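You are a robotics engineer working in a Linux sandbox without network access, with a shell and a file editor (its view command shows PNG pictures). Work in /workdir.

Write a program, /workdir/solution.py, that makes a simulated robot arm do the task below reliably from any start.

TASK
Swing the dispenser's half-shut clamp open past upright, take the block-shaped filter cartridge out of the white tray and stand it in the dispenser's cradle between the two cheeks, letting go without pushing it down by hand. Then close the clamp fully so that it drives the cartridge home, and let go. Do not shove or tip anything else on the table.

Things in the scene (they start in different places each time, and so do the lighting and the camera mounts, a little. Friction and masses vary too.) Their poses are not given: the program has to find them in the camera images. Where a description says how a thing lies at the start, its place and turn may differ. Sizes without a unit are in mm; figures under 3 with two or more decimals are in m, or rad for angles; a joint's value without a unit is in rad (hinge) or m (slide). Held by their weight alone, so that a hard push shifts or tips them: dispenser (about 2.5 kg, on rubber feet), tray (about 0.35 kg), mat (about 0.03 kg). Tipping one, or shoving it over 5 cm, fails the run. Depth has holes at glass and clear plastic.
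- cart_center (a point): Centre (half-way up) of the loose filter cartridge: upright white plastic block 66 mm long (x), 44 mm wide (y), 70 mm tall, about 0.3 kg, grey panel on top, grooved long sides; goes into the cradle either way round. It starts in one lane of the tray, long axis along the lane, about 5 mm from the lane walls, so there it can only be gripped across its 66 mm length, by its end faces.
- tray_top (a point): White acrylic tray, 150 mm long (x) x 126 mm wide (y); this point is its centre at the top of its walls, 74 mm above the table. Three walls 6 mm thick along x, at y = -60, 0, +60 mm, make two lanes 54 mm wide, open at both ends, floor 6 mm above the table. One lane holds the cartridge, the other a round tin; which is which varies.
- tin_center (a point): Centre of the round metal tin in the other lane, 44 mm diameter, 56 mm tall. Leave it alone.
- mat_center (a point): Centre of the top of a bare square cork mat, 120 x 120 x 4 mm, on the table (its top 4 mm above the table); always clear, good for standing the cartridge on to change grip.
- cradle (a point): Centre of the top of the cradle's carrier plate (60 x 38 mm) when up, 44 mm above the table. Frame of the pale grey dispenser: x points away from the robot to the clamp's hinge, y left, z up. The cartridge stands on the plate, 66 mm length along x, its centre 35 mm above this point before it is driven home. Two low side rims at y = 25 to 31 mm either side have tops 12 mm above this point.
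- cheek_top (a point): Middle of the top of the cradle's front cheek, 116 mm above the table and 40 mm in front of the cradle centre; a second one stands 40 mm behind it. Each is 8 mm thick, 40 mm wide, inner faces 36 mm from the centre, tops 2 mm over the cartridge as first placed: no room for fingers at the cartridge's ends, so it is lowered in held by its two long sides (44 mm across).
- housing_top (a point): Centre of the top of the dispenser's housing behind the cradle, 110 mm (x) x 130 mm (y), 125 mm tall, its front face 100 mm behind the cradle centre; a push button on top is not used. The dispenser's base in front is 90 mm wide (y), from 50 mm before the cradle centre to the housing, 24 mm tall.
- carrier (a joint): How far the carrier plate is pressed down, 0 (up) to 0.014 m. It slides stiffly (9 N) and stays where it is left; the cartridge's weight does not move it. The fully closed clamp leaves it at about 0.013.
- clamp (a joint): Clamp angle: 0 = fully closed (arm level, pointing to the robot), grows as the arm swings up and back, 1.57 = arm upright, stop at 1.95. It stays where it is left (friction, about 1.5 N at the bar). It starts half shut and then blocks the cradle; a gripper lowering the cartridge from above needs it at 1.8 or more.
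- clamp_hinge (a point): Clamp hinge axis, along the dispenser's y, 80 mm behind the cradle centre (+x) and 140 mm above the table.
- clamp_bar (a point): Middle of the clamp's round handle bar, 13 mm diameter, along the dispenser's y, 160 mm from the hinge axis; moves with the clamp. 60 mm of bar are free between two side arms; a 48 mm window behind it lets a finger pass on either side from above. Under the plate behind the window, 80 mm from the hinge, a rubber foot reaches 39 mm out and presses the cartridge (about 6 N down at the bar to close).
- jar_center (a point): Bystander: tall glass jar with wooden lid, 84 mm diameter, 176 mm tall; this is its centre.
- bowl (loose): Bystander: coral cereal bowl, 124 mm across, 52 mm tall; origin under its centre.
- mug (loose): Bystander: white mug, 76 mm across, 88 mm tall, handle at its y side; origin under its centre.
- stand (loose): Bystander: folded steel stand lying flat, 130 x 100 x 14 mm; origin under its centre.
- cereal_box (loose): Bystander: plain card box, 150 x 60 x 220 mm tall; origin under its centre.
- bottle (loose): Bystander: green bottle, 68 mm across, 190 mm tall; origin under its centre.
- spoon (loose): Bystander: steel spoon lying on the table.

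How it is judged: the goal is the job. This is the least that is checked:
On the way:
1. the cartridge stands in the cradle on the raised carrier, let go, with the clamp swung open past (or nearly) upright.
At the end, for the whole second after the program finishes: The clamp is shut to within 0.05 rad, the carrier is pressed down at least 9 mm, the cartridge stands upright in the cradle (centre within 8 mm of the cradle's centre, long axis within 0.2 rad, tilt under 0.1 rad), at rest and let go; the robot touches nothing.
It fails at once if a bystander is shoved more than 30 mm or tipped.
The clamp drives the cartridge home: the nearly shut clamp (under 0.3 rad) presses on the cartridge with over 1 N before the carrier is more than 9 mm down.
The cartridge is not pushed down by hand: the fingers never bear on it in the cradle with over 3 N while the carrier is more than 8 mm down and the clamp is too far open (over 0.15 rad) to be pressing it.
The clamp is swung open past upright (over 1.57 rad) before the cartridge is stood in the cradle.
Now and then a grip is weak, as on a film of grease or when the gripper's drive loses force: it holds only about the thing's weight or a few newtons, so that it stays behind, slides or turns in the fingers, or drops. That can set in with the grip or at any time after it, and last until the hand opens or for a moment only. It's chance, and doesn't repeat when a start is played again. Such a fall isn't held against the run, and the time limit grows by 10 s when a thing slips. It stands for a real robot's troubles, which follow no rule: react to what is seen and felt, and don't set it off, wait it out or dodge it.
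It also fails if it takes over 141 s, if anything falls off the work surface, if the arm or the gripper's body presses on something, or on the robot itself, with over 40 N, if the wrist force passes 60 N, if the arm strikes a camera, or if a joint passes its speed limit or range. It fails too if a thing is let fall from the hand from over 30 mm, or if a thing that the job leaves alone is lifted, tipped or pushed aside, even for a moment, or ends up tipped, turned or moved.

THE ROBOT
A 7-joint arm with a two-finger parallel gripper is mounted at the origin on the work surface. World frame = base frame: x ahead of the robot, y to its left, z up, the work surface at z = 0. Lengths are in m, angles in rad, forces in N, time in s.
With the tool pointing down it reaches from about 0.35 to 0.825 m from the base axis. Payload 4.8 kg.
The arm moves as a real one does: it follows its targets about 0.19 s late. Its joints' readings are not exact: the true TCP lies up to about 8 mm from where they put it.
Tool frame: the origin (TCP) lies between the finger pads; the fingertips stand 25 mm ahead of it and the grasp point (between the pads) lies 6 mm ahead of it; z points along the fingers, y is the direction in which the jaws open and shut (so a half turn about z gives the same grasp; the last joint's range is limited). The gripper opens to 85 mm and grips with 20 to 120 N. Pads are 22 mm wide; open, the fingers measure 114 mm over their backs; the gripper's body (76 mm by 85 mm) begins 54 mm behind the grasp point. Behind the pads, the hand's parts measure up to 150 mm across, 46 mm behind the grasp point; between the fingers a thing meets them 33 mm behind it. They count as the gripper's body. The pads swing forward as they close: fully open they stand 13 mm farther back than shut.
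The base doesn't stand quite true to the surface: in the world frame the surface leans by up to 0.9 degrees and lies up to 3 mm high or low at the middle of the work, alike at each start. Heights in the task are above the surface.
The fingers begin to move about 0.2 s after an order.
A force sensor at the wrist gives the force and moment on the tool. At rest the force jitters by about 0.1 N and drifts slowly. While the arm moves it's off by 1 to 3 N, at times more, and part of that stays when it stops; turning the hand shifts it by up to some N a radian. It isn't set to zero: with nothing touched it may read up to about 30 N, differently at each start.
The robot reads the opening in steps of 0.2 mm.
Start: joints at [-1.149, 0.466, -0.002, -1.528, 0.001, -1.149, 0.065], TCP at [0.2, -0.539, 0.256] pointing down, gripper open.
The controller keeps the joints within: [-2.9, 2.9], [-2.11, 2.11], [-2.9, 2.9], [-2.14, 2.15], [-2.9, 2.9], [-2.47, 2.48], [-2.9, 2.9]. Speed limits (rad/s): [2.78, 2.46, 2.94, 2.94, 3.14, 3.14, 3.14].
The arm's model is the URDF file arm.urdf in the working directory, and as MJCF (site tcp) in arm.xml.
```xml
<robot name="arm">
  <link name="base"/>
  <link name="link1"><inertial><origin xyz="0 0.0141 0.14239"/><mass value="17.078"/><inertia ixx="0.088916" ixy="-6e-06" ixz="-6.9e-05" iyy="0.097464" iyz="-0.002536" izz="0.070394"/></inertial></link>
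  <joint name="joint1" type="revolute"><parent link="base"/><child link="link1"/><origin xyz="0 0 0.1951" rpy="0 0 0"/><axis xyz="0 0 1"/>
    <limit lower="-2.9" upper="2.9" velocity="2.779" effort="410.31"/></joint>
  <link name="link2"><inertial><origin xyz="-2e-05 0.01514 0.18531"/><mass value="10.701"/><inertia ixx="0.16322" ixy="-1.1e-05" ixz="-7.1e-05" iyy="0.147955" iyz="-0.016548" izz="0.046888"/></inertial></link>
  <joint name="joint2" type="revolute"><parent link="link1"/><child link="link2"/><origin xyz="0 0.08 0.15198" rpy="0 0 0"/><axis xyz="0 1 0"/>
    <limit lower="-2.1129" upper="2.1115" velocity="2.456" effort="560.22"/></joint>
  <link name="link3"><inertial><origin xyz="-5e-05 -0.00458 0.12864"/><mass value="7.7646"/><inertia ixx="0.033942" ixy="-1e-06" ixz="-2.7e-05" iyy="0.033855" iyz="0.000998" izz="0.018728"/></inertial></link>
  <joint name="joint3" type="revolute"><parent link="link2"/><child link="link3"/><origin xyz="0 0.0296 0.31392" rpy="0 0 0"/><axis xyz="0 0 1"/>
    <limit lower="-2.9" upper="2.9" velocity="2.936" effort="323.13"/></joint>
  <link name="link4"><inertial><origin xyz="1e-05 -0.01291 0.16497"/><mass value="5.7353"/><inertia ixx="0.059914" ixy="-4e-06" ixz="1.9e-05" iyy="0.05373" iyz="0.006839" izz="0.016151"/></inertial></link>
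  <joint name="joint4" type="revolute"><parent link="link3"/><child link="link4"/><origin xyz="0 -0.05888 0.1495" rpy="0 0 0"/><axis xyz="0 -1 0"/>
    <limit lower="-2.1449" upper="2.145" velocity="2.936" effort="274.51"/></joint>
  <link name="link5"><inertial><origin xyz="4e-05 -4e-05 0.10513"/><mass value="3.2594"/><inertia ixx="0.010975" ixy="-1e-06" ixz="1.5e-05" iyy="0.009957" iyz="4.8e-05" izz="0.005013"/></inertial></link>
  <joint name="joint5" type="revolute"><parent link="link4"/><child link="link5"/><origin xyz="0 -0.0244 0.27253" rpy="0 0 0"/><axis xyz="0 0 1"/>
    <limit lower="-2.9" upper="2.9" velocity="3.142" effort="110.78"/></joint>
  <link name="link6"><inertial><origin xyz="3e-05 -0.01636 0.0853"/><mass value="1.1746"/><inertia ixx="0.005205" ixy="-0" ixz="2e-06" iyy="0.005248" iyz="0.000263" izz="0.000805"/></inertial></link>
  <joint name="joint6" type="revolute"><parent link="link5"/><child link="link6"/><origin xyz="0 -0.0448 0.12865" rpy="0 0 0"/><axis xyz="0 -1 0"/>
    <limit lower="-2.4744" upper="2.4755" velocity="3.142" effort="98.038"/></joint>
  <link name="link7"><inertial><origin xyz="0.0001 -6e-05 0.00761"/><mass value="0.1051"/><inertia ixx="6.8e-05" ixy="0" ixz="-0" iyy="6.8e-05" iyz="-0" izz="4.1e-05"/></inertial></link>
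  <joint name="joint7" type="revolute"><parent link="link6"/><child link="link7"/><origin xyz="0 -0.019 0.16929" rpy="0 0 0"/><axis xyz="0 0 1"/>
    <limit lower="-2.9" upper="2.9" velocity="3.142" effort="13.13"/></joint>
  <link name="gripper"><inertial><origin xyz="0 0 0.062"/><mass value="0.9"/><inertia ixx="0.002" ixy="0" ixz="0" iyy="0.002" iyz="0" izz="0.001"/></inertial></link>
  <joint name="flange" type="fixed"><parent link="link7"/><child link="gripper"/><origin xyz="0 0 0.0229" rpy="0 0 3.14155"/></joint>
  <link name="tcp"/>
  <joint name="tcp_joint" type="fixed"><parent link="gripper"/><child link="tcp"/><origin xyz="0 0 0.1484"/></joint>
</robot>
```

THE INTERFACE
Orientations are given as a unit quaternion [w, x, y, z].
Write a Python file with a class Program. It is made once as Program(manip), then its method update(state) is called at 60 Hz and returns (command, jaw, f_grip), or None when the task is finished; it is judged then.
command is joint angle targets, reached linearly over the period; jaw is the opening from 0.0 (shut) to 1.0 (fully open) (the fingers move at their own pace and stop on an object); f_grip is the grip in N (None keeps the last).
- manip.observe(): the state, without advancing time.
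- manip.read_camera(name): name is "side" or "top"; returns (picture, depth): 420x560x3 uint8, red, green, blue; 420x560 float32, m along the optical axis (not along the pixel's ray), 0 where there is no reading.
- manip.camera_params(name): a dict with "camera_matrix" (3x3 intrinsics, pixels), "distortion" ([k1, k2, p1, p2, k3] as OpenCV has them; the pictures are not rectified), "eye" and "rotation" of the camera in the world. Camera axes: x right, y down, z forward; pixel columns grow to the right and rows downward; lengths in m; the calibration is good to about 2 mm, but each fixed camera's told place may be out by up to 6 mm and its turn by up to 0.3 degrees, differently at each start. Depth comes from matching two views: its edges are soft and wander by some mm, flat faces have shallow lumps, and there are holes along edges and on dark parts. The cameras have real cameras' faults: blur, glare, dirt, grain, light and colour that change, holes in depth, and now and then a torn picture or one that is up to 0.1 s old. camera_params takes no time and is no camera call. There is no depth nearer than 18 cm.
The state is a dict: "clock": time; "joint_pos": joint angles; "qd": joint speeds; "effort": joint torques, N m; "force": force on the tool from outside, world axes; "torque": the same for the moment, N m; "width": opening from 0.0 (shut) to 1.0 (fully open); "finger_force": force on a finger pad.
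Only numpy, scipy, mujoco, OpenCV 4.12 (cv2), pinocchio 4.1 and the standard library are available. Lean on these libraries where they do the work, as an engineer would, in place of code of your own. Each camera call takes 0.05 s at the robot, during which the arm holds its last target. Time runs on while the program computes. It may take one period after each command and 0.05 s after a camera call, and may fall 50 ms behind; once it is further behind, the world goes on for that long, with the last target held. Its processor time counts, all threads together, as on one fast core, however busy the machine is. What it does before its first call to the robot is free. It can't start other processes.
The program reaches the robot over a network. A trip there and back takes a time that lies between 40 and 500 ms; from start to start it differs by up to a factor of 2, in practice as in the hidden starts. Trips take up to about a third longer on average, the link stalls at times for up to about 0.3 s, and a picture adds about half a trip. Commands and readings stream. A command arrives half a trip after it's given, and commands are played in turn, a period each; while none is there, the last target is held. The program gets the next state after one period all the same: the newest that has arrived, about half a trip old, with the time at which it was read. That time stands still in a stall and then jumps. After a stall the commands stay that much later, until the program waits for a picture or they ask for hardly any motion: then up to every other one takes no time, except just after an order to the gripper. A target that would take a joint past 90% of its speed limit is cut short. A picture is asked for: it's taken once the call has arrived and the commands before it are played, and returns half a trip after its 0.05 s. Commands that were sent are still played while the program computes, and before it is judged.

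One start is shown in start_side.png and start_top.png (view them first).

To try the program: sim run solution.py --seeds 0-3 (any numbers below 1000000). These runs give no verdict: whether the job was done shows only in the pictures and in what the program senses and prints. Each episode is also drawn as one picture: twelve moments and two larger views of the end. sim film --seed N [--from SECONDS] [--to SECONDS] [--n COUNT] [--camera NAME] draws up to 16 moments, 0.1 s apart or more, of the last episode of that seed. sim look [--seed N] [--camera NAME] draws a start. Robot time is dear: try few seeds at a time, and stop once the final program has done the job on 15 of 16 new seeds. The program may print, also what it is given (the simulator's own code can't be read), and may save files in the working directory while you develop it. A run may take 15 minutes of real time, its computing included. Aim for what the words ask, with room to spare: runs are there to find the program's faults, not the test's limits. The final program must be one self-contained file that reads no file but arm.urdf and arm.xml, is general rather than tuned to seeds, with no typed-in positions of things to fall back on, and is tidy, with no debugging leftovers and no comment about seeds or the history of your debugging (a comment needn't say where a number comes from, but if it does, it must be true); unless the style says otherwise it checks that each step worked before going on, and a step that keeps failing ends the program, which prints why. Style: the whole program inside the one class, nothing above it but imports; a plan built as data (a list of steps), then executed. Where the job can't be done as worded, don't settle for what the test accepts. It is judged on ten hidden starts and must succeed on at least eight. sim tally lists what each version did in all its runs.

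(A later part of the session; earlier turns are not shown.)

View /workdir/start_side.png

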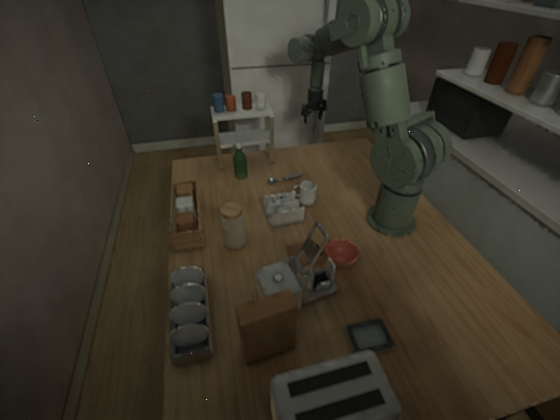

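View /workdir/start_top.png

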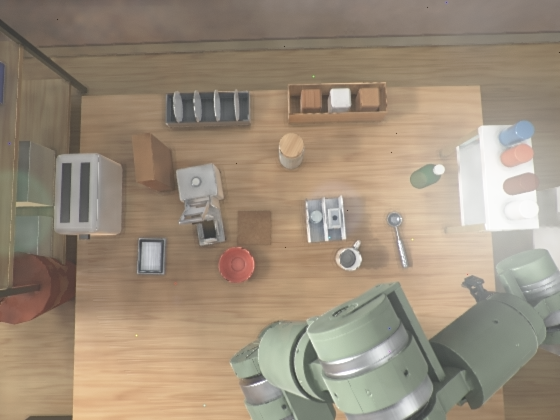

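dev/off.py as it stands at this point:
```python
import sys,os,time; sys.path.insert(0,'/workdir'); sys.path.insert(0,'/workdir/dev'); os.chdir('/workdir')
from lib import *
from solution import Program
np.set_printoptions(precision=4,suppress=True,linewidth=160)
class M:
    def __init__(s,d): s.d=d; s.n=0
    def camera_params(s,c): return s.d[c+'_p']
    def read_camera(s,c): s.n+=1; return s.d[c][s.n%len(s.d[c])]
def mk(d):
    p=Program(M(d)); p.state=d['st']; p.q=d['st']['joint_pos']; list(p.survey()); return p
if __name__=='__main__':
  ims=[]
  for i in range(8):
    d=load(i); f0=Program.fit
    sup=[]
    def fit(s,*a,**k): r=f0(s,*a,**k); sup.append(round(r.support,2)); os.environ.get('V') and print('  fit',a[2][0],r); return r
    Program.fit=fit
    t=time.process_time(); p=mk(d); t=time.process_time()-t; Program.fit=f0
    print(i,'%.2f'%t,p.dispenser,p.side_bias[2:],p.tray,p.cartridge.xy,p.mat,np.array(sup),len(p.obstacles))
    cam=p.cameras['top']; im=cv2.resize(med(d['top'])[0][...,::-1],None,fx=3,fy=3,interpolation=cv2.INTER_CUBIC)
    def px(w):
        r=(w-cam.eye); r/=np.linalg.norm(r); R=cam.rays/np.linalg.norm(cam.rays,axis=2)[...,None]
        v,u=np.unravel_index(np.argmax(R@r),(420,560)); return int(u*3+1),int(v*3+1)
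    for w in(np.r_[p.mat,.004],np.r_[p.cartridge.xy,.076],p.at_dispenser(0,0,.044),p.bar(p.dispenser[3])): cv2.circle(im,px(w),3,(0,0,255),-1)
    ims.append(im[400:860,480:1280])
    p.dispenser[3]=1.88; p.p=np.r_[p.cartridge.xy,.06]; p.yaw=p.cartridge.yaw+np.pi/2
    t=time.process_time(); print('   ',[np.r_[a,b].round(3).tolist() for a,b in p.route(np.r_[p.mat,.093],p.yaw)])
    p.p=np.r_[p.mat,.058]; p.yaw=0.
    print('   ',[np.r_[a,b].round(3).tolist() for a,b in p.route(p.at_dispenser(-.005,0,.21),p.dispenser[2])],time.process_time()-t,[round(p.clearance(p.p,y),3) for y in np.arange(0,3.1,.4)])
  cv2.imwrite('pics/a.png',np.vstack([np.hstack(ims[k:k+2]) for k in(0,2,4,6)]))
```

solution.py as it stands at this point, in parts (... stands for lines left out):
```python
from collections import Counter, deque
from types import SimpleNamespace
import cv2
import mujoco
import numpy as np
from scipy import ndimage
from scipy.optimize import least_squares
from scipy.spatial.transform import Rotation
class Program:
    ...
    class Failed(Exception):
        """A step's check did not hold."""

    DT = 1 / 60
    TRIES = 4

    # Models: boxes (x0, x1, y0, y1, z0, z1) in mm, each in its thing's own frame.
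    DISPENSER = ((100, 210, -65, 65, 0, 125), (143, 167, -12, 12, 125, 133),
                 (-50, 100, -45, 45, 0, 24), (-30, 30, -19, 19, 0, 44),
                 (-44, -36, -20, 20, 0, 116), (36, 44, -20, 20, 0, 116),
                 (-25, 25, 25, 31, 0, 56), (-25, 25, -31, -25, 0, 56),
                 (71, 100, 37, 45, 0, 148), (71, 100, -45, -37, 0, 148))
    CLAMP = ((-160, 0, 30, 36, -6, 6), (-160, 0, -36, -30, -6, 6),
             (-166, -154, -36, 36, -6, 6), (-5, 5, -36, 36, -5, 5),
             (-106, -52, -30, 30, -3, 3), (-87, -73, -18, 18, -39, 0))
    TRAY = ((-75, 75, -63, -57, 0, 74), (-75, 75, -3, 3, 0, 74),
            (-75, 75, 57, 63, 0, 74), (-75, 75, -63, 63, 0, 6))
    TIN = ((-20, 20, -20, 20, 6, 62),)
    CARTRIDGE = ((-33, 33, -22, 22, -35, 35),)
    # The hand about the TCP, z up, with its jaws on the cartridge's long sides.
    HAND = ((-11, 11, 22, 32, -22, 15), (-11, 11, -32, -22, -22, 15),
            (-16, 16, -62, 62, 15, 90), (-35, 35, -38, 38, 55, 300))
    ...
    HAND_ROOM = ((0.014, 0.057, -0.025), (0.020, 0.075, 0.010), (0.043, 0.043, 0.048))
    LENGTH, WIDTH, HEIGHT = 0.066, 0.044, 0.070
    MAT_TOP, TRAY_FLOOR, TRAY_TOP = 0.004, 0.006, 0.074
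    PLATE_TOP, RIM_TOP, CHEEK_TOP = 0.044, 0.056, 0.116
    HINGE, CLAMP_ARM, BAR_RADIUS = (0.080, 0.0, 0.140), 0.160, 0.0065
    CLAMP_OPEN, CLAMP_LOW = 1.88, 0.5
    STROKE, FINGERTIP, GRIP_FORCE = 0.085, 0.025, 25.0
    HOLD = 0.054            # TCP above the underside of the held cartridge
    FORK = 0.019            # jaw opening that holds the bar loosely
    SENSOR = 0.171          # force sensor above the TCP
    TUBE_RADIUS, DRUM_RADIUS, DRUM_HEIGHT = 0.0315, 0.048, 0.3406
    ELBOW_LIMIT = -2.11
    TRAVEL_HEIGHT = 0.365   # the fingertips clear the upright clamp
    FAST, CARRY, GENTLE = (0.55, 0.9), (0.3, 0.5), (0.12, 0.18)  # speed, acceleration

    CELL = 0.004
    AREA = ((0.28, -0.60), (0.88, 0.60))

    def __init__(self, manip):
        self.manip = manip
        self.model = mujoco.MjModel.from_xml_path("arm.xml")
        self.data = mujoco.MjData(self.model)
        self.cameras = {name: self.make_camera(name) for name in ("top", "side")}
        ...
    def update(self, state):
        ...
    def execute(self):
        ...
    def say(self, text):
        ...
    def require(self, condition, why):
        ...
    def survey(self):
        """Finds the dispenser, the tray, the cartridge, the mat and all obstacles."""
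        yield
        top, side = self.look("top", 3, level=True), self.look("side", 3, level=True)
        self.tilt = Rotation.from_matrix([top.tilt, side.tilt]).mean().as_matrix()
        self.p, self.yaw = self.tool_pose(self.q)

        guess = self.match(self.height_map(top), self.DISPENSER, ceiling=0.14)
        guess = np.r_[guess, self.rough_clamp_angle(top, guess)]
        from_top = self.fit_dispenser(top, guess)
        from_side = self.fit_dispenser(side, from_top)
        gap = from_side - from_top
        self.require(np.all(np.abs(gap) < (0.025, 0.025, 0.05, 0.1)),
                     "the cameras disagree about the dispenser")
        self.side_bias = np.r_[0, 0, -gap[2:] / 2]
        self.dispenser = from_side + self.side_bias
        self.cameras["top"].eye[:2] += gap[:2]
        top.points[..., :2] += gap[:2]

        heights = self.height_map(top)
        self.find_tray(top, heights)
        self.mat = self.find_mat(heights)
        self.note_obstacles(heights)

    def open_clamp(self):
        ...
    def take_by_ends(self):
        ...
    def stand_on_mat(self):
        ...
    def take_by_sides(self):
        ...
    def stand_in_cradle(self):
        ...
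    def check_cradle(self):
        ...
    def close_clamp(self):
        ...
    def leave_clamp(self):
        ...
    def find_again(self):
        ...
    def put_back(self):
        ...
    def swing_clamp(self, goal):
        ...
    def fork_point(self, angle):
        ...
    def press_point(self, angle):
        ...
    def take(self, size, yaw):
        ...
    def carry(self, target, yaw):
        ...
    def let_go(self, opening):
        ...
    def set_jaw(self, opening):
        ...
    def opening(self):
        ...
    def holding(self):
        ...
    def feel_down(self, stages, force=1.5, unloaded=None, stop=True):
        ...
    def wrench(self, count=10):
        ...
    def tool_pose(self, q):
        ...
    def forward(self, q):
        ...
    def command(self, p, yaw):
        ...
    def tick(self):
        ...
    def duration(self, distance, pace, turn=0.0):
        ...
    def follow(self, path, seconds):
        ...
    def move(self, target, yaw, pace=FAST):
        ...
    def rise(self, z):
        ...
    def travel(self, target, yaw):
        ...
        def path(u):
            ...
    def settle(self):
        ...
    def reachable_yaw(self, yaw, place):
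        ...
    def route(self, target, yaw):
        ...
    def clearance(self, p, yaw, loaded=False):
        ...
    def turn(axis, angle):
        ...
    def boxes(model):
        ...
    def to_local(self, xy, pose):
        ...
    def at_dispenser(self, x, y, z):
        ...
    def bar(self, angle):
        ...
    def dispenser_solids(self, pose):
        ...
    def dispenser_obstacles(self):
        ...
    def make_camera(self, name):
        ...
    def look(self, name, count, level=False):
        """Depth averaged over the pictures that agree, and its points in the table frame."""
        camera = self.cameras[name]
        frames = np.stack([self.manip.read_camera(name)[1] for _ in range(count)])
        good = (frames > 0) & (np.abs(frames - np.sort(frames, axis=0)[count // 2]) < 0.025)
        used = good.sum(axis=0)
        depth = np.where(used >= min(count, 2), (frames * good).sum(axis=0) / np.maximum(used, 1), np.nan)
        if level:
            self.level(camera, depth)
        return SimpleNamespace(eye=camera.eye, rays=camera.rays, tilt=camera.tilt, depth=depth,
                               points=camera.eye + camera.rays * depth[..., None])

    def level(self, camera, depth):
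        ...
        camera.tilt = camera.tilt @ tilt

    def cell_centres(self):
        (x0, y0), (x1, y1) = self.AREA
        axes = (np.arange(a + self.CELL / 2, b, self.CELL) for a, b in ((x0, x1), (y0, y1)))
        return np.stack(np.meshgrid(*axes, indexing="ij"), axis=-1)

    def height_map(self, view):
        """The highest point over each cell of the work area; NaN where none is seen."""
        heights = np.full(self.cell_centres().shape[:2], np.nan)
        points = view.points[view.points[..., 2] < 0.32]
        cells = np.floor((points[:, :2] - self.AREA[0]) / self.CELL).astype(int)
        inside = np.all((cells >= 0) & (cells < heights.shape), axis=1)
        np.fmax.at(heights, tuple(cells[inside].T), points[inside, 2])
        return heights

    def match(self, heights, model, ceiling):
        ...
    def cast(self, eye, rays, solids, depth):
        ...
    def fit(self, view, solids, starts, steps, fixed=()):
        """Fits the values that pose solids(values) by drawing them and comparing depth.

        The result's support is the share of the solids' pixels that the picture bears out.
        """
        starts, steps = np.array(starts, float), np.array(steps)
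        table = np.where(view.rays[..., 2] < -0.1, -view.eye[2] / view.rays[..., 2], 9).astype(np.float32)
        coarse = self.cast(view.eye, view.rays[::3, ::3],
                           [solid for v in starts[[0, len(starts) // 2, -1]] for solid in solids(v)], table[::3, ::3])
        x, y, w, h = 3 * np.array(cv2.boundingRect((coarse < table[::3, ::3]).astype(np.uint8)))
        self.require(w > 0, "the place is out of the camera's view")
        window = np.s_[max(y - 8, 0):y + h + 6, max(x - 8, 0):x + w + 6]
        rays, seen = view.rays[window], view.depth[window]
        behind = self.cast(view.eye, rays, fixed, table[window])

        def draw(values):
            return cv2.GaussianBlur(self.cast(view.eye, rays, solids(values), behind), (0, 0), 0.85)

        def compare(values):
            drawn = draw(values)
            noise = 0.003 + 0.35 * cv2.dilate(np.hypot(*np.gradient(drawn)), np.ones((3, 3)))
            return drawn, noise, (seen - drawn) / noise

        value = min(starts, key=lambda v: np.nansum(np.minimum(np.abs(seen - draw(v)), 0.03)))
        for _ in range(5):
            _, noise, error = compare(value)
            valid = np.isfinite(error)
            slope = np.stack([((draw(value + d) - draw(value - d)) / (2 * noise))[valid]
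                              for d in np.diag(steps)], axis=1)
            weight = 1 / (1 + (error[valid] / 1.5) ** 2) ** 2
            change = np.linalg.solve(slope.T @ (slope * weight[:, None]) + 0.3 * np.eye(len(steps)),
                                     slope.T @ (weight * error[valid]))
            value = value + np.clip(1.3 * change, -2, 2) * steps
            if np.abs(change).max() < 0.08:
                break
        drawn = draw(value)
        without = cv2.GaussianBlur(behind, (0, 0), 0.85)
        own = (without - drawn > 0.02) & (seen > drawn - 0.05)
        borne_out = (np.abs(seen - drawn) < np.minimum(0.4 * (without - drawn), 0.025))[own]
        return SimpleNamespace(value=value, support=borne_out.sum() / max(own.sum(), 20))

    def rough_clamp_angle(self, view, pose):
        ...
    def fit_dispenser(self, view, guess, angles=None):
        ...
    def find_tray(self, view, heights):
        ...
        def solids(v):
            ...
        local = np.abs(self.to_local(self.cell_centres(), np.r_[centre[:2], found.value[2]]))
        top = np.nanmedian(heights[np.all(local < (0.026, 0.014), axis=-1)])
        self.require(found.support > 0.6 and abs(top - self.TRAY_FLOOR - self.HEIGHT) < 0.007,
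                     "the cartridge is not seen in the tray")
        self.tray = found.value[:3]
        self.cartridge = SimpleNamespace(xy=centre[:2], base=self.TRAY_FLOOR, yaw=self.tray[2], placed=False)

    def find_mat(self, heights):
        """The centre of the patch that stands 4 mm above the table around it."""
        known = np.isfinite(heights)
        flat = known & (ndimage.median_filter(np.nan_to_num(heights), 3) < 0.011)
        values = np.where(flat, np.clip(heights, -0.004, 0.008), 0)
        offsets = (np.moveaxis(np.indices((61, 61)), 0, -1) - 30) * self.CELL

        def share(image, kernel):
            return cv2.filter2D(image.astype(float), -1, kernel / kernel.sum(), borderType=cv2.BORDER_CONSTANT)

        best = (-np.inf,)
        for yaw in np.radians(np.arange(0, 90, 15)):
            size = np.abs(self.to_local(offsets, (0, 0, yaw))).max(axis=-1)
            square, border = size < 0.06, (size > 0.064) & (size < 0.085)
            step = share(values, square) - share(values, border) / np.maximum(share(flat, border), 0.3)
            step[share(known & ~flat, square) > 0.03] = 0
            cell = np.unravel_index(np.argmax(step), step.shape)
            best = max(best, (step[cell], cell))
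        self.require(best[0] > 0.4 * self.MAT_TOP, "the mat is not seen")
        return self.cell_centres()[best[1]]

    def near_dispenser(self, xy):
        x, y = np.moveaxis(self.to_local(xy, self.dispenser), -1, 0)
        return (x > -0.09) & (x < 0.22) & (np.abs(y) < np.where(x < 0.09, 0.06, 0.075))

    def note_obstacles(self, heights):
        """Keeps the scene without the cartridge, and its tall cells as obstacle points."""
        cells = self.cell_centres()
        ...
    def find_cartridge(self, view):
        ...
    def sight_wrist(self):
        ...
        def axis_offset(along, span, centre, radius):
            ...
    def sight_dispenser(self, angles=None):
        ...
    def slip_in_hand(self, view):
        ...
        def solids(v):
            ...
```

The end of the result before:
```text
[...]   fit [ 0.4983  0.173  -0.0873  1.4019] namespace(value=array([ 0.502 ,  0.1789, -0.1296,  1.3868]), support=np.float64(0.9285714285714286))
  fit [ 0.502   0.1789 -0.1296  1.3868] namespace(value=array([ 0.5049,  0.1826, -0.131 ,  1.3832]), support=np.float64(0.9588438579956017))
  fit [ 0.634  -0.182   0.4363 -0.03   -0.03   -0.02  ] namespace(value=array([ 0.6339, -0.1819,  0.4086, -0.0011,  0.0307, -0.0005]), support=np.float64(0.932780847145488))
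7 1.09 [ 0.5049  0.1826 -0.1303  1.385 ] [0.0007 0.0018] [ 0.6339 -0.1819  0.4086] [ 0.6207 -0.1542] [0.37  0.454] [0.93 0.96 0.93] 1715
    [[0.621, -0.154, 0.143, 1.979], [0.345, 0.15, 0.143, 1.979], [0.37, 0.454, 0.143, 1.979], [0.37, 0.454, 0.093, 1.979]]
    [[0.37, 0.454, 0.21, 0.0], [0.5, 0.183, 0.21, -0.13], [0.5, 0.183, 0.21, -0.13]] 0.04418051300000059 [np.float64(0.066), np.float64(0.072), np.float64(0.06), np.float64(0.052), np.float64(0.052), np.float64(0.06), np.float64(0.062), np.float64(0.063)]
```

```bash
cd /workdir; cat > dev/geo.py <<'E'
from off import *
S=[]
for i in range(8):
    d=load(i); p=mk(d)
    for cam in('top','side'):
        v=p.look(cam,5); pose=p.fit_dispenser(v,p.dispenser)
        table=np.where(v.rays[...,2]<-.1,-v.eye[2]/v.rays[...,2],9).astype(np.float32)
        c=p.cast(v.eye,v.rays,p.dispenser_solids(pose),table); x,y,w,h=cv2.boundingRect((c<table).astype(np.uint8)); W=np.s_[y-4:y+h+4,x-4:x+w+4]
        S.append([v,pose,v.rays[W],v.depth[W],table[W]])
names='px0 px1 py0 py1 pz hx0 hx1 hy rimx ay az pl0 pl1 plz0 plz1 fx fy fz0 axr ckx cky ckz sig'.split()
g=np.array([71,100,37,45,148,100,210,65,25,36,6,106,52,3,3,7,18,39,5,4,20,116,8.5])
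def setg(g):
    px0,px1,py0,py1,pz,hx0,hx1,hy,rimx,ay,az,pl0,pl1,plz0,plz1,fx,fy,fz0,axr,ckx,cky,ckz,sig=g
    p.DISPENSER=((hx0,hx1,-hy,hy,0,125),(143,167,-12,12,125,133),(-50,100,-45,45,0,24),(-30,30,-19,19,0,44),(-40-ckx,-40+ckx,-cky,cky,0,ckz),(40-ckx,40+ckx,-cky,cky,0,ckz),(-rimx,rimx,25,31,0,56),(-rimx,rimx,-31,-25,0,56),(px0,px1,py0,py1,0,pz),(px0,px1,-py1,-py0,0,pz))
    p.CLAMP=((-160,0,30,ay,-az,az),(-160,0,-ay,-30,-az,az),(-166,-154,-ay,ay,-6,6),(-axr,axr,-36,36,-axr,axr),(-pl0,-pl1,-30,30,-plz0,plz1),(-80-fx,-80+fx,-fy,fy,-fz0,0))
def draw(s,g):
    setg(g); return cv2.GaussianBlur(p.cast(s[0].eye,s[2],p.dispenser_solids(s[1]),s[4]),(0,0),g[-1]/10)
for it in range(8):
    H=np.eye(len(g))*.5;b=np.zeros(len(g));tot=0
    for s in S:
        D=draw(s,g); n=.003+.35*cv2.dilate(np.hypot(*np.gradient(D)),np.ones((3,3))); e=(s[3]-D)/n; ok=np.isfinite(e)
        J=np.stack([((draw(s,g+d)-draw(s,g-d))/3/n)[ok] for d in 1.5*np.eye(len(g))],1); w=1/(1+(e[ok]/1.5)**2)**2
        H+=J.T@(J*w[:,None]); b+=J.T@(w*e[ok]); tot+=w.sum()
    g=g+np.clip(1.5*np.linalg.solve(H,b),-3,3); setg(g)
    for s in S: s[1]=p.fit_dispenser(s[0],s[1])
    print(round(tot),dict(zip(names,g.round(1).tolist())))
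for i in range(8): print(S[2*i][1],S[2*i+1][1]-S[2*i][1])
im=np.zeros((4*150,4*150),np.float32)
for k,s in enumerate(S): e=np.nan_to_num(s[3]-draw(s,g))[:150,:150]; im[k//4*150:k//4*150+e.shape[0],k%4*150:k%4*150+e.shape[1]]=e
a=cv2.imread('pics/film_9_3.png'); cv2.imwrite('pics/b.png',np.hstack([cv2.resize(a[940:1050,860:980],None,fx=7,fy=7,interpolation=cv2.INTER_CUBIC),cv2.resize(a[835:945,160:260],None,fx=7,fy=7,interpolation=cv2.INTER_CUBIC)]))
E
cd dev; time python geo.py
```

View /workdir/pics/b.png

```text
66251 {'px0': 70.5, 'px1': 99.8, 'py0': 36.7, 'py1': 45.1, 'pz': 148.7, 'hx0': 100.5, 'hx1': 209.7, 'hy': 64.6, 'rimx': 24.1, 'ay': 35.7, 'az': 5.9, 'pl0': 104.3, 'pl1': 51.9, 'plz0': 2.6, 'plz1': 2.4, 'fx': 6.7, 'fy': 17.9, 'fz0': 38.3, 'axr': 5.4, 'ckx': 3.9, 'cky': 19.4, 'ckz': 115.4, 'sig': 9.4}
66580 {'px0': 70.2, 'px1': 99.7, 'py0': 36.9, 'py1': 45.0, 'pz': 149.7, 'hx0': 100.7, 'hx1': 209.6, 'hy': 64.4, 'rimx': 23.9, 'ay': 35.6, 'az': 6.0, 'pl0': 103.5, 'pl1': 52.3, 'plz0': 3.9, 'plz1': 2.4, 'fx': 6.4, 'fy': 17.8, 'fz0': 38.3, 'axr': 5.5, 'ckx': 3.9, 'cky': 19.0, 'ckz': 115.2, 'sig': 9.5}
66632 {'px0': 69.8, 'px1': 99.6, 'py0': 37.0, 'py1': 45.0, 'pz': 150.2, 'hx0': 100.7, 'hx1': 209.5, 'hy': 64.3, 'rimx': 23.8, 'ay': 35.6, 'az': 6.0, 'pl0': 102.5, 'pl1': 52.8, 'plz0': 4.5, 'plz1': 2.4, 'fx': 6.3, 'fy': 17.7, 'fz0': 38.3, 'axr': 5.6, 'ckx': 3.9, 'cky': 19.0, 'ckz': 115.2, 'sig': 9.5}
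66651 {'px0': 69.6, 'px1': 99.5, 'py0': 37.1, 'py1': 44.8, 'pz': 150.6, 'hx0': 100.7, 'hx1': 209.4, 'hy': 64.2, 'rimx': 23.7, 'ay': 35.5, 'az': 6.0, 'pl0': 101.7, 'pl1': 53.2, 'plz0': 5.5, 'plz1': 2.3, 'fx': 6.3, 'fy': 17.6, 'fz0': 38.4, 'axr': 5.6, 'ckx': 3.9, 'cky': 19.0, 'ckz': 115.2, 'sig': 9.5}
66645 {'px0': 69.6, 'px1': 99.5, 'py0': 37.2, 'py1': 44.8, 'pz': 150.9, 'hx0': 100.7, 'hx1': 209.3, 'hy': 64.1, 'rimx': 23.8, 'ay': 35.6, 'az': 6.0, 'pl0': 101.3, 'pl1': 53.4, 'plz0': 5.9, 'plz1': 2.3, 'fx': 6.4, 'fy': 17.5, 'fz0': 38.3, 'axr': 5.6, 'ckx': 3.8, 'cky': 19.1, 'ckz': 115.3, 'sig': 9.5}
66666 {'px0': 69.5, 'px1': 99.4, 'py0': 37.3, 'py1': 44.7, 'pz': 151.1, 'hx0': 100.7, 'hx1': 209.3, 'hy': 64.1, 'rimx': 23.7, 'ay': 35.5, 'az': 6.0, 'pl0': 101.0, 'pl1': 53.5, 'plz0': 6.3, 'plz1': 2.3, 'fx': 6.4, 'fy': 17.5, 'fz0': 38.3, 'axr': 5.7, 'ckx': 3.8, 'cky': 19.1, 'ckz': 115.4, 'sig': 9.5}
66645 {'px0': 69.5, 'px1': 99.4, 'py0': 37.2, 'py1': 44.7, 'pz': 151.2, 'hx0': 100.7, 'hx1': 209.3, 'hy': 64.1, 'rimx': 23.7, 'ay': 35.5, 'az': 6.0, 'pl0': 101.2, 'pl1': 53.6, 'plz0': 6.4, 'plz1': 2.3, 'fx': 6.4, 'fy': 17.5, 'fz0': 38.4, 'axr': 5.7, 'ckx': 3.8, 'cky': 19.1, 'ckz': 115.4, 'sig': 9.5}
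66657 {'px0': 69.5, 'px1': 99.3, 'py0': 37.3, 'py1': 44.7, 'pz': 151.1, 'hx0': 100.7, 'hx1': 209.3, 'hy': 64.0, 'rimx': 23.7, 'ay': 35.5, 'az': 6.0, 'pl0': 101.2, 'pl1': 53.6, 'plz0': 6.4, 'plz1': 2.3, 'fx': 6.4, 'fy': 17.5, 'fz0': 38.4, 'axr': 5.6, 'ckx': 3.8, 'cky': 19.1, 'ckz': 115.5, 'sig': 9.5}
[ 0.4144 -0.2163 -0.2359  1.3417] [0.0002 0.0003 0.0015 0.0221]
[0.4328 0.2162 0.2237 1.3416] [ 0.001  -0.0006  0.0021 -0.0092]
[ 0.4317 -0.3071 -0.2056  0.6353] [0.0011 0.0012 0.0082 0.0053]
[0.436  0.3061 0.0362 0.9663] [ 0.     -0.0002  0.0099 -0.0134]
[ 0.4822 -0.1527 -0.2091  0.9438] [ 0.0001 -0.0005  0.0091  0.0007]
[ 0.4312  0.1941 -0.1208  1.4445] [-0.0001 -0.0006  0.0229 -0.0024]
[ 0.4413 -0.2458 -0.0626  0.9925] [-0.0006 -0.      0.0138 -0.0018]
[ 0.5051  0.1829 -0.1354  1.3868] [ 0.0002 -0.0003  0.0098 -0.0025]

real	0m15.967s
user	0m24.052s
sys	0m0.497s
```

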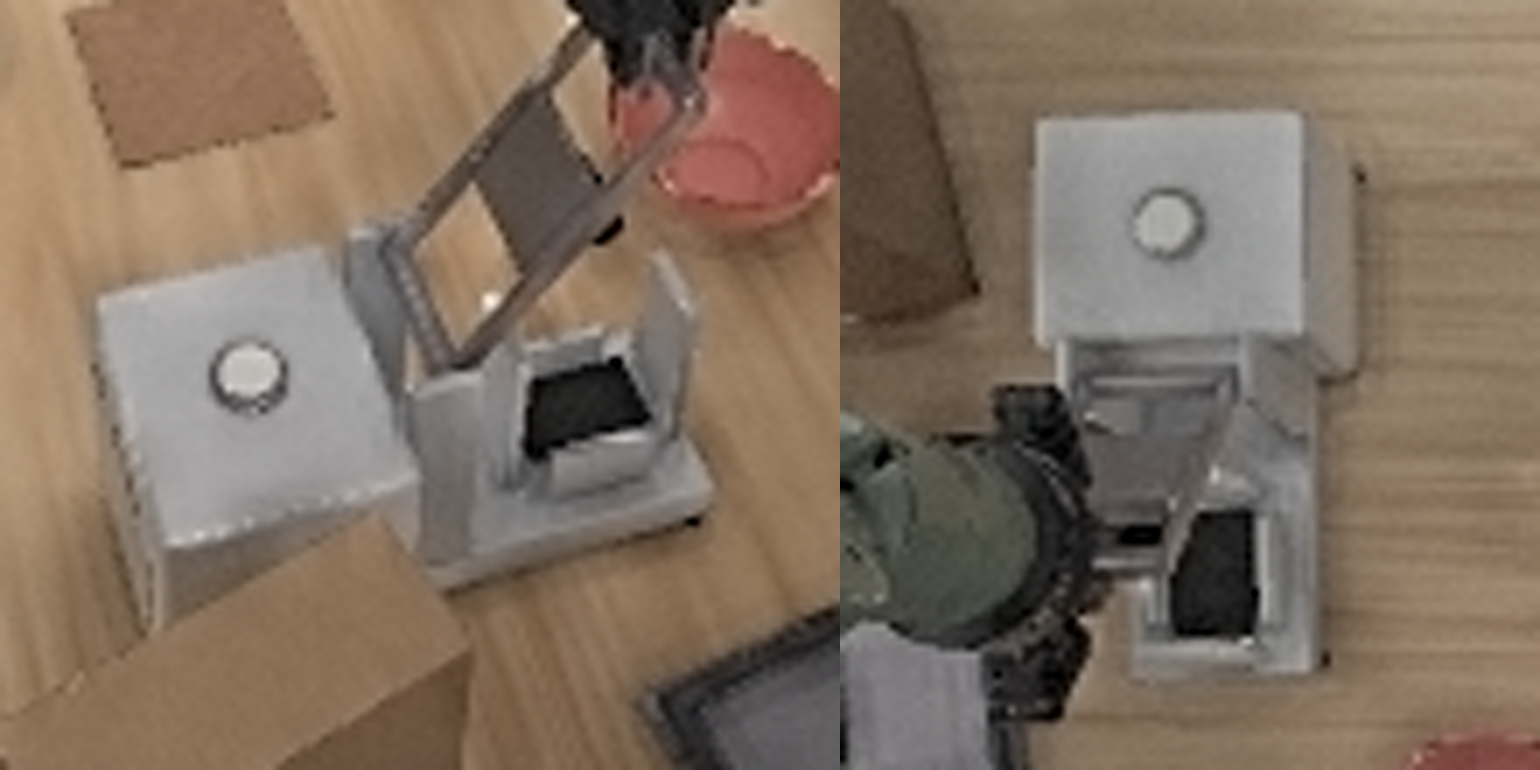

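```bash
cd /workdir; python - <<'E'
s=open('solution.py').read()
s=s.replace("(100, 210, -65, 65, 0, 125)","(100.5, 209.5, -64, 64, 0, 125)").replace("(71, 100, 37, 45, 0, 148), (71, 100, -45, -37, 0, 148)","(70, 100, 37, 45, 0, 151), (70, 100, -45, -37, 0, 151)")
s=s.replace("(-25, 25, 25, 31, 0, 56), (-25, 25, -31, -25, 0, 56)","(-24, 24, 25, 31, 0, 56), (-24, 24, -31, -25, 0, 56)").replace("(-106, -52, -30, 30, -3, 3)","(-102, -54, -30, 30, -6, 2)").replace("(0, 0), 0.85)","(0, 0), self.BLUR)")
s=s.replace("    CELL = 0.004\n","    BLUR = 0.95             # of the depth pictures, in pixels\n    CELL = 0.004            # height map grid\n")
a=s.index("    def find_mat"); b=s.index("    def near_dispenser")
s=s[:a]+'''    def find_mat(self, heights):
        """The centre of the bare, even square that stands 4 mm above the table around it."""
        known = np.isfinite(heights)
        smooth = cv2.blur(np.where(known, heights, 0), (3, 3)) / np.maximum(cv2.blur(known * 1.0, (3, 3)), 0.1)
        flat = known & (smooth < 2.4 * self.MAT_TOP)
        values = np.where(flat, np.minimum(smooth, 1.5 * self.MAT_TOP), 0)
        offsets = (np.moveaxis(np.indices((61, 61)), 0, -1) - 30) * self.CELL

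        def mean(image, kernel):
            return cv2.filter2D(image.astype(float), -1, kernel / kernel.sum(), borderType=cv2.BORDER_CONSTANT)

        best = (-np.inf,)
        for yaw in np.radians(np.arange(0, 90, 15)):
            size = np.abs(self.to_local(offsets, (0, 0, yaw))).max(axis=-1)
            square, border = size < 0.06, (size > 0.064) & (size < 0.085)
            step = mean(values, square) - mean(values, border) / np.maximum(mean(flat, border), 0.3)
            step -= 5 * self.MAT_TOP * mean(known & ~flat, square)
            cell = np.unravel_index(np.argmax(step), step.shape)
            best = max(best, (step[cell], cell))
        self.require(best[0] > 0.4 * self.MAT_TOP, "the mat is not seen")
        return self.cell_centres()[best[1]]

'''+s[b:]
open('solution.py','w').write(s)
E
sed 's/        self.require(best\[0\] > 0.4/        print("mat",best[0],np.sort(ndimage.maximum_filter(step,25)[ndimage.maximum_filter(step,25)==step])[::-1][:3]); self.require(best[0] > 0.4/' solution.py > /tmp/solution.py; sed "s#sys.path.insert(0,'/workdir');#sys.path.insert(0,'/tmp');#" dev/off.py > /tmp/off.py; python /tmp/off.py
cat > dev/tail.py <<'E'


Base=Program
import pickle
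class Program(Base):
    def __init__(s,m):
        Base.__init__(s,m); s.log=[]; s.views=[]; np.set_printoptions(precision=4,suppress=True,linewidth=200)
        s.id=int(s.cameras['top'].eye[0]*1e6)
    def update(s,st):
        r=Base.update(s,st)
        s.log.append(dict(st,cmd=s.p.copy(),p=s.tool_pose(st['joint_pos'])[0],jaw=s.jaw,yaw=s.yaw,q=s.q.copy()))
        if r is None: pickle.dump((s.log,s.views),open('/workdir/data/run%d.pkl'%s.id,'wb')); print('id',s.id)
        return r
    def look(s,*a,**k):
        v=Base.look(s,*a,**k); s.views.append(dict(cam=a[0],t=s.state['clock'],depth=v.depth,eye=v.eye.copy(),rays=v.rays.astype(np.float32),p=s.p,yaw=s.yaw,disp=np.copy(getattr(s,'dispenser',0)))); return v
    def fit(s,*a,**k):
        r=Base.fit(s,*a,**k); print('          fit',r.value,round(r.support,2)); return r
    def sight_wrist(s):
        v=yield from Base.sight_wrist(s); print('          shift',s.shift*1000); return v
    def feel_down(s,stages,*a,**k):
        t=yield from Base.feel_down(s,stages,*a,**k)
        if t: print('          touch %.1f z=%.1f'%(s.state['clock'],t.z*1000),t.lever*1000,'peak %.1f'%np.ptp([h['force'][2] for h in s.history]))
        return t
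E
cat > dev/go.sh <<'E'
cd /workdir; cat solution.py dev/tail.py $2 > dev/logged.py; sim run dev/logged.py --seeds $1
E
```

View /workdir/pics/a.png

```text
mat 0.00390307816185987 [0.0031 0.0016 0.0015]
0 1.04 [ 0.4147 -0.216  -0.2366  1.3531] [ 0.0009 -0.0117] [ 0.4389  0.2242 -0.0442] [0.4556 0.2533] [ 0.514 -0.078] [0.94 0.93 0.91] 1599
    [[0.456, 0.253, 0.153, 1.527], [0.514, -0.078, 0.153, 1.527], [0.514, -0.078, 0.093, 1.527]]
    [[0.514, -0.078, 0.21, 0.0], [0.462, -0.096, 0.21, -0.118], [0.41, -0.215, 0.21, -0.237], [0.41, -0.215, 0.21, -0.237]] 0.0340885769999999 [np.float64(0.024), np.float64(0.023), np.float64(0.038), np.float64(0.045), np.float64(0.057), np.float64(0.053), np.float64(0.04), np.float64(0.029)]
mat 0.00322764883478832 [0.0023 0.0022 0.0018]
1 1.10 [0.4337 0.2157 0.2251 1.337 ] [-0.      0.0038] [ 0.5999 -0.2077 -0.2005] [ 0.5939 -0.237 ] [0.506 0.066] [0.96 0.93 0.9 ] 1633
    [[0.594, -0.237, 0.143, 1.37], [0.506, 0.066, 0.143, 1.37], [0.506, 0.066, 0.093, 1.37]]
    [[0.506, 0.066, 0.21, 0.0], [0.467, 0.09, 0.21, 0.113], [0.429, 0.215, 0.21, 0.225], [0.429, 0.215, 0.21, 0.225]] 0.025956889999999788 [np.float64(0.04), np.float64(0.048), np.float64(0.061), np.float64(0.063), np.float64(0.062), np.float64(0.056), np.float64(0.041), np.float64(0.042)]
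mat 0.002917232339015089 [0.0028 0.0025 0.0021]
2 1.03 [ 0.4327 -0.3062 -0.2012  0.6425] [-0.0052 -0.0027] [ 0.611   0.2189 -0.632 ] [0.5923 0.1954] [0.37  0.458] [0.95 0.94 0.94] 1645
    [[0.592, 0.195, 0.153, 0.939], [0.37, 0.458, 0.153, 0.939], [0.37, 0.458, 0.093, 0.939]]
    [[0.37, 0.458, 0.21, 0.0], [0.428, -0.305, 0.21, -0.201], [0.428, -0.305, 0.21, -0.201]] 0.01364685500000018 [np.float64(0.074), np.float64(0.086), np.float64(0.099), np.float64(0.098), np.float64(0.085), np.float64(0.073), np.float64(0.068), np.float64(0.067)]
mat 0.0029445711405884398 [0.0024 0.0021 0.0017]
3 1.09 [0.4358 0.3058 0.0369 0.9604] [-0.009   0.0049] [ 0.4211 -0.3128 -0.2247] [ 0.4192 -0.2812] [0.546 0.018] [0.94 0.94 0.91] 1621
    [[0.419, -0.281, 0.143, 1.346], [0.546, 0.018, 0.143, 1.346], [0.546, 0.018, 0.093, 1.346]]
    [[0.546, 0.018, 0.21, 0.0], [0.438, 0.212, 0.21, 0.018], [0.431, 0.306, 0.21, 0.037], [0.431, 0.306, 0.21, 0.037]] 0.03960995599999961 [np.float64(0.069), np.float64(0.056), np.float64(0.044), np.float64(0.036), np.float64(0.036), np.float64(0.046), np.float64(0.055), np.float64(0.068)]
mat 0.0025661053960807437 [0.0022 0.002  0.0019]
4 1.05 [ 0.482  -0.153  -0.2031  0.9455] [-0.0019 -0.0011] [ 0.6517  0.1979 -0.3144] [0.6441 0.1694] [0.47  0.074] [0.93 0.9  0.94] 1666
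    [[0.644, 0.169, 0.153, 1.256], [0.47, 0.074, 0.153, 1.256], [0.47, 0.074, 0.093, 1.256]]
    [[0.47, 0.074, 0.21, 0.0], [0.477, -0.152, 0.21, -0.203], [0.477, -0.152, 0.21, -0.203]] 0.015701793999999936 [np.float64(0.038), np.float64(0.019), np.float64(0.019), np.float64(0.019), np.float64(0.027), np.float64(0.044), np.float64(0.062), np.float64(0.054)]
mat 0.003372969246731354 [0.0034 0.0024 0.0017]
5 1.00 [ 0.4313  0.1938 -0.108   1.445 ] [-0.0084  0.0039] [ 0.5668 -0.2178 -0.5368] [ 0.5931 -0.1983] [ 0.51  -0.014] [0.95 0.95 0.92] 1578
    [[0.593, -0.198, 0.143, 1.034], [0.51, -0.014, 0.143, 1.034], [0.51, -0.014, 0.093, 1.034]]
    [[0.51, -0.014, 0.21, 0.0], [0.418, 0.14, 0.21, -0.054], [0.426, 0.194, 0.21, -0.108], [0.426, 0.194, 0.21, -0.108]] 0.03132509799999994 [np.float64(0.049), np.float64(0.051), np.float64(0.039), np.float64(0.028), np.float64(0.018), np.float64(0.019), np.float64(0.028), np.float64(0.037)]
mat 0.0030802667756765797 [0.0029 0.0015 0.0015]
6 0.99 [ 0.441  -0.245  -0.0567  0.9944] [-0.0022 -0.0043] [0.5378 0.2413 0.2198] [0.5446 0.2114] [0.562 0.078] [0.94 0.93 0.95] 1686
    [[0.545, 0.211, 0.153, 1.791], [0.562, 0.078, 0.153, 1.791], [0.562, 0.078, 0.093, 1.791]]
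    [[0.562, 0.078, 0.21, 0.0], [0.499, -0.033, 0.21, -0.028], [0.436, -0.245, 0.21, -0.057], [0.436, -0.245, 0.21, -0.057]] 0.031212388000000146 [np.float64(0.025), np.float64(0.026), np.float64(0.033), np.float64(0.039), np.float64(0.055), np.float64(0.063), np.float64(0.048), np.float64(0.031)]
mat 0.0035736995036077615 [0.0036 0.0022 0.0016]
7 1.01 [ 0.5053  0.1829 -0.1305  1.3855] [-0.0029  0.0017] [ 0.6342 -0.1817  0.4091] [ 0.621  -0.1539] [0.534 0.018] [0.94 0.95 0.93] 1712
    [[0.621, -0.154, 0.143, 1.98], [0.527, -0.068, 0.143, 1.98], [0.534, 0.018, 0.143, 1.98], [0.534, 0.018, 0.093, 1.98]]
    [[0.534, 0.018, 0.21, 0.0], [0.467, 0.151, 0.21, -0.065], [0.5, 0.184, 0.21, -0.131], [0.5, 0.184, 0.21, -0.131]] 0.06450368600000012 [np.float64(0.039), np.float64(0.044), np.float64(0.035), np.float64(0.023), np.float64(0.024), np.float64(0.027), np.float64(0.032), np.float64(0.031)]
```

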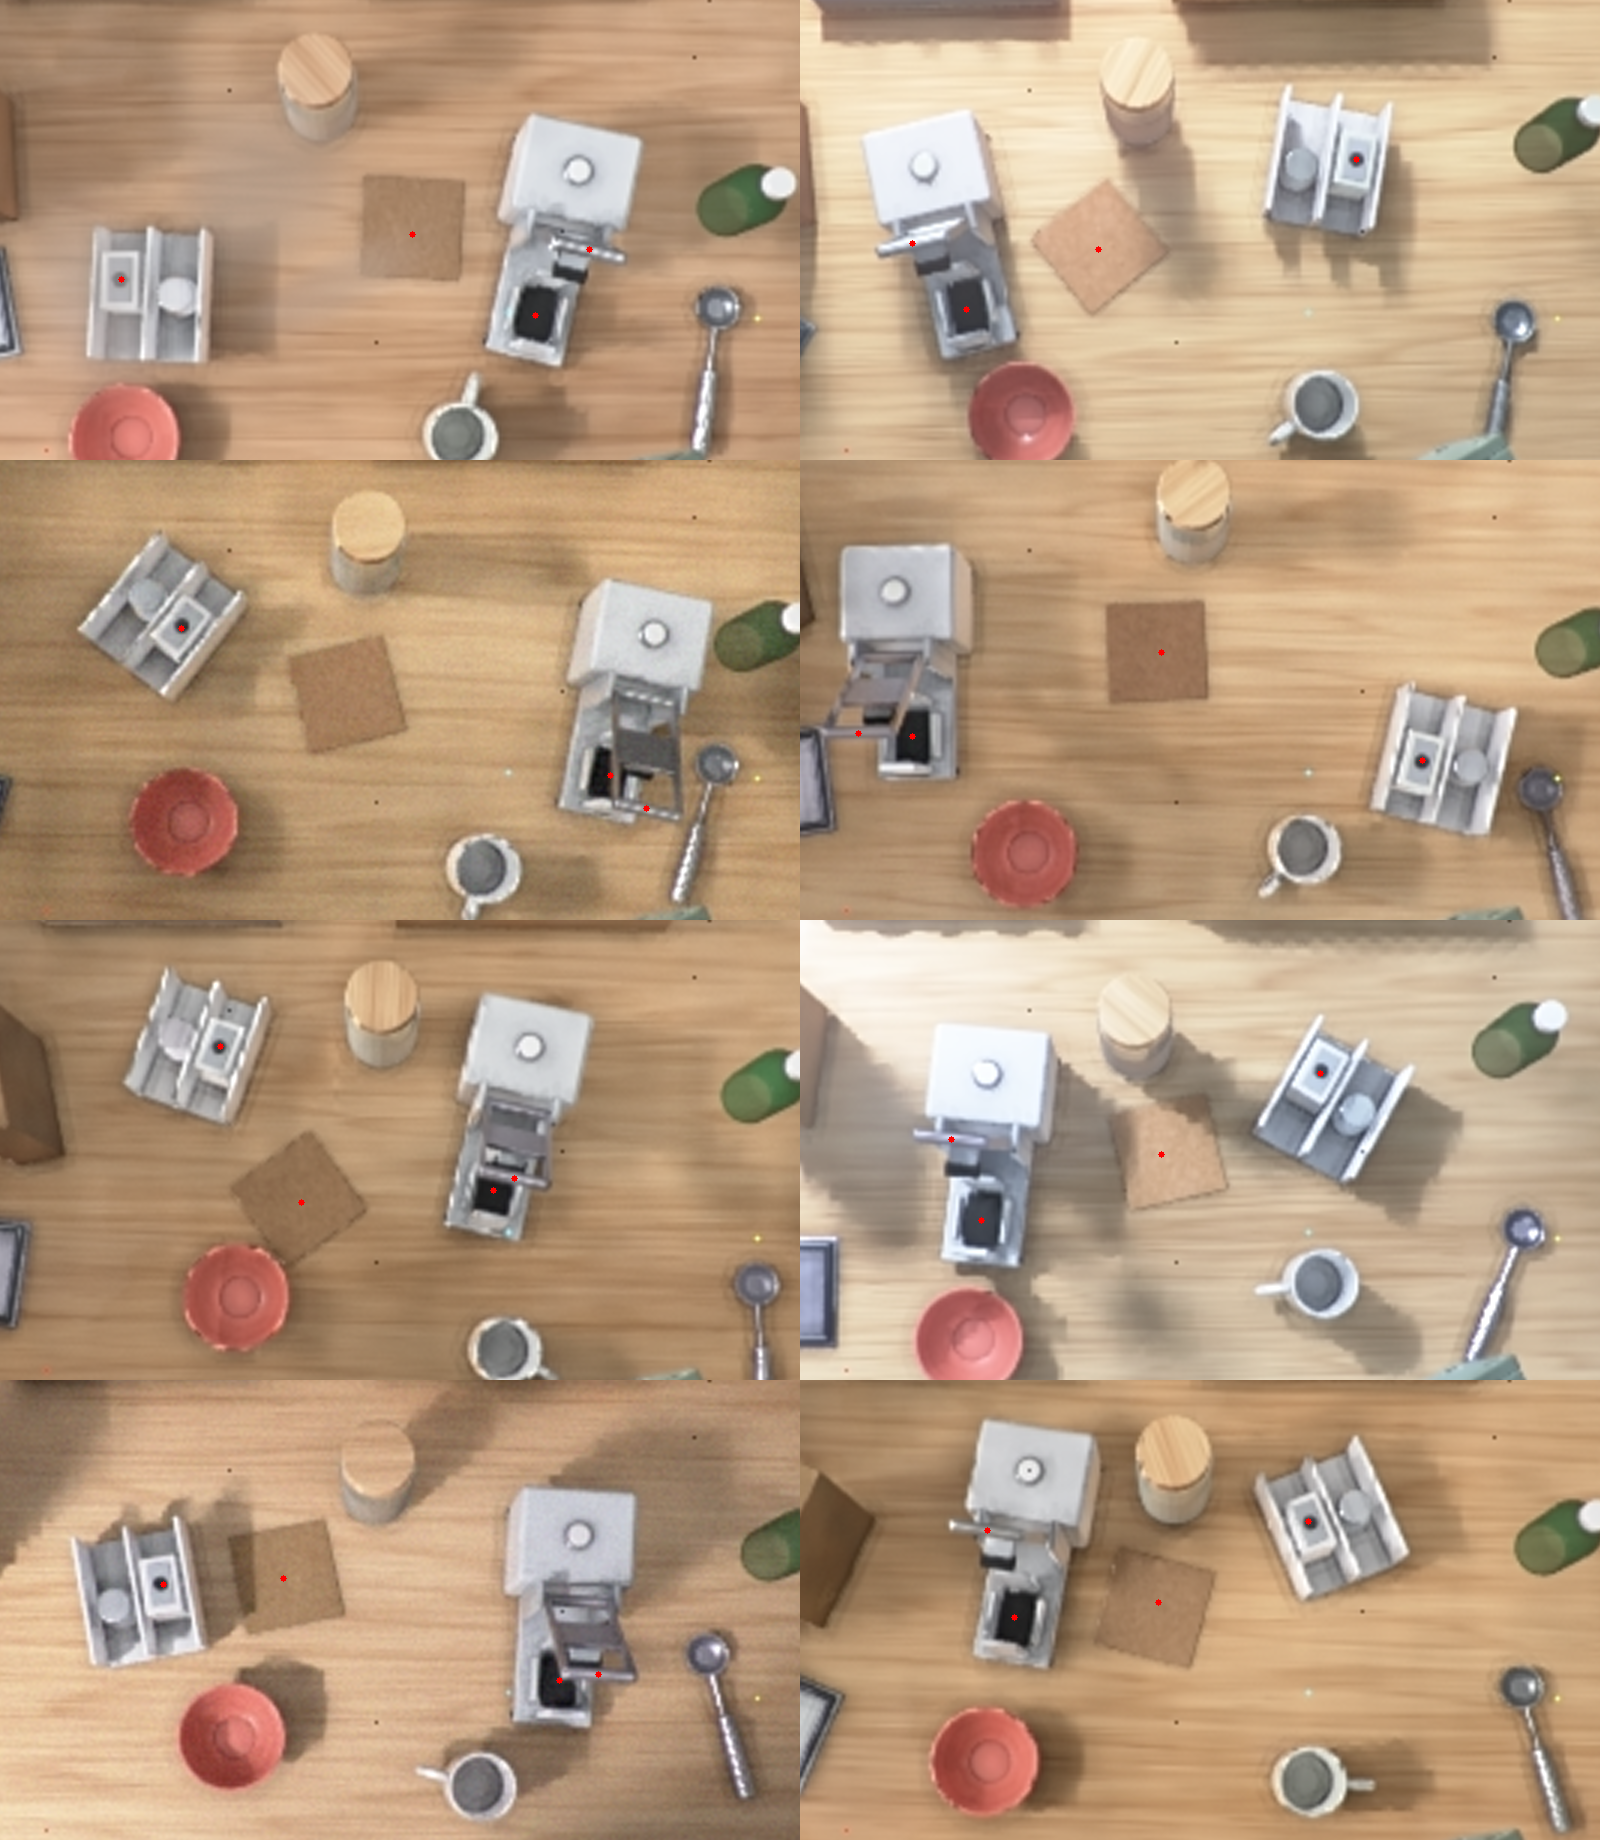

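```bash
cd /workdir; python - <<'E'
s=open('solution.py').read()
s=s.replace("""        frames = np.stack([self.manip.read_camera(name)[1] for _ in range(count)])
""","""        pictures, frames = map(np.stack, zip(*[self.manip.read_camera(name) for _ in range(count)]))
""").replace("""                               points=camera.eye + camera.rays * depth[..., None])""","""                               points=camera.eye + camera.rays * depth[..., None], pictures=pictures)""")
a=s.index("    def height_map"); b=s.index("    def match")
s=s[:a]+'''    def cell_map(self, view, values):
        """The largest of the pixels' values over each cell of the work area; NaN where unseen."""
        result = np.full(self.cell_centres().shape[:2], np.nan)
        low = view.points[..., 2] < 0.32
        cells = np.floor((view.points[low][:, :2] - self.AREA[0]) / self.CELL).astype(int)
        inside = np.all((cells >= 0) & (cells < result.shape), axis=1)
        np.fmax.at(result, tuple(cells[inside].T), values[low][inside])
        return result

    def height_map(self, view):
        return self.cell_map(view, view.points[..., 2])

'''+s[b:]
s=s.replace("self.find_mat(heights)","self.find_mat(top, heights)").replace('''    def find_mat(self, heights):
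        """The centre of the bare, even square that stands 4 mm above the table around it."""
''','''    def find_mat(self, view, heights):
        """The centre of the bare brown square that stands 4 mm above the table around it."""
        red, _, blue = np.moveaxis(view.pictures.mean(axis=0), -1, 0)
        warmth = self.cell_map(view, (red - blue) / (red + blue + 1))
        grey = warmth < 0.5 * np.nanmedian(warmth)
''').replace("step -= 5 * self.MAT_TOP * mean(known & ~flat, square)","step -= self.MAT_TOP * (4 * mean(known & ~flat, square) + mean(grey, square))")
s=s.replace("""        for _ in range(5):
            _, noise""","""        for _ in range(8):
            _, noise""")
open('solution.py','w').write(s)
E
sed 's/        self.require(best\[0\] > 0.4/        print("mat",best[0],np.sort(ndimage.maximum_filter(step,25)[ndimage.maximum_filter(step,25)==step])[::-1][:3]); self.require(best[0] > 0.4/' solution.py > /tmp/solution.py; python /tmp/off.py | grep -v '^   '; bash dev/go.sh 2
```

```text
mat 0.0038978624304650813 [0.0031 0.0016 0.0015]
0 1.08 [ 0.4145 -0.2161 -0.2355  1.3538] [ 0.0008 -0.0127] [ 0.4388  0.2243 -0.042 ] [0.4555 0.2534] [ 0.514 -0.078] [0.94 0.93 0.92] 1601
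mat 0.003249668677461993 [0.0023 0.0018 0.0014]
1 1.10 [0.4338 0.2155 0.2246 1.3375] [-0.0018  0.0036] [ 0.6013 -0.2086 -0.2017] [ 0.5939 -0.2376] [0.506 0.066] [0.96 0.93 0.9 ] 1626
mat 0.0028931274035730965 [0.0025 0.0021 0.002 ]
2 1.02 [ 0.4327 -0.3063 -0.1988  0.6422] [-0.0043 -0.0024] [ 0.611   0.2192 -0.6325] [0.5923 0.1957] [0.498 0.006] [0.96 0.94 0.94] 1654
mat 0.0028690042472035446 [0.0024 0.0016 0.0015]
3 1.09 [0.4358 0.3059 0.0402 0.9603] [-0.0053  0.0044] [ 0.4218 -0.3124 -0.2274] [ 0.4187 -0.2805] [0.546 0.018] [0.94 0.94 0.92] 1623
mat 0.002635089480759678 [0.0022 0.002  0.0019]
4 1.08 [ 0.482  -0.1531 -0.2045  0.9451] [-0.0035 -0.0021] [ 0.6519  0.1974 -0.3149] [0.6439 0.169 ] [0.47  0.074] [0.93 0.9  0.94] 1653
mat 0.003388369610752713 [0.0034 0.0016 0.0014]
5 1.08 [ 0.4313  0.1938 -0.1088  1.4451] [-0.0091  0.0037] [ 0.5663 -0.2176 -0.5365] [ 0.5931 -0.1985] [ 0.51  -0.014] [0.95 0.95 0.92] 1578
mat 0.0032287230189687603 [0.003  0.0016 0.0015]
6 1.06 [ 0.441  -0.245  -0.0586  0.9945] [-0.0038 -0.0041] [0.538  0.2408 0.2191] [0.5446 0.2108] [0.566 0.074] [0.94 0.92 0.95] 1686
mat 0.003586831737517297 [0.0036 0.0021 0.0015]
7 1.05 [ 0.5053  0.1829 -0.132   1.3851] [-0.0042  0.0013] [ 0.6339 -0.182   0.4088] [ 0.6208 -0.1543] [0.534 0.018] [0.94 0.96 0.93] 1714
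seed 2: ran (47.08 s, 1.03 s of it while the program computed)
  peaks (forces smoothed over 0.04 s; joint_speed as a share of its limit): {'wrist_N': 60.17, 'joint_speed': 0.57}
  printed:
              fit [ 0.4283 -0.3109 -0.2026  0.6401] 0.96
              fit [ 0.4323 -0.3072 -0.1879  0.6314] 0.94
              fit [ 0.612   0.2174 -0.6246 -0.0029 -0.03    0.001 ] 0.95
       0.0 s  survey: done
              shift [10.1883  6.8604 -2.1163]
              shift [10.7033  6.3707 -2.0799]
              fit [ 0.4335 -0.3066 -0.194   1.9105] 0.98
      17.3 s  open clamp: done
              shift [7.6053 8.2367 1.483 ]
      29.0 s  take by the ends: done
              touch 38.7 z=58.5 [-18.2456   7.4744] peak 36.2
      39.5 s  stand on mat: done
      44.4 s  take by the sides: done
      45.8 s  stand in cradle: the hand met something with 27 N
      46.5 s  giving up: the hand met something with 29 N
    id 354593
seed 2 drawn, picture: /workdir/pics/film_10_2.png
1 run
```

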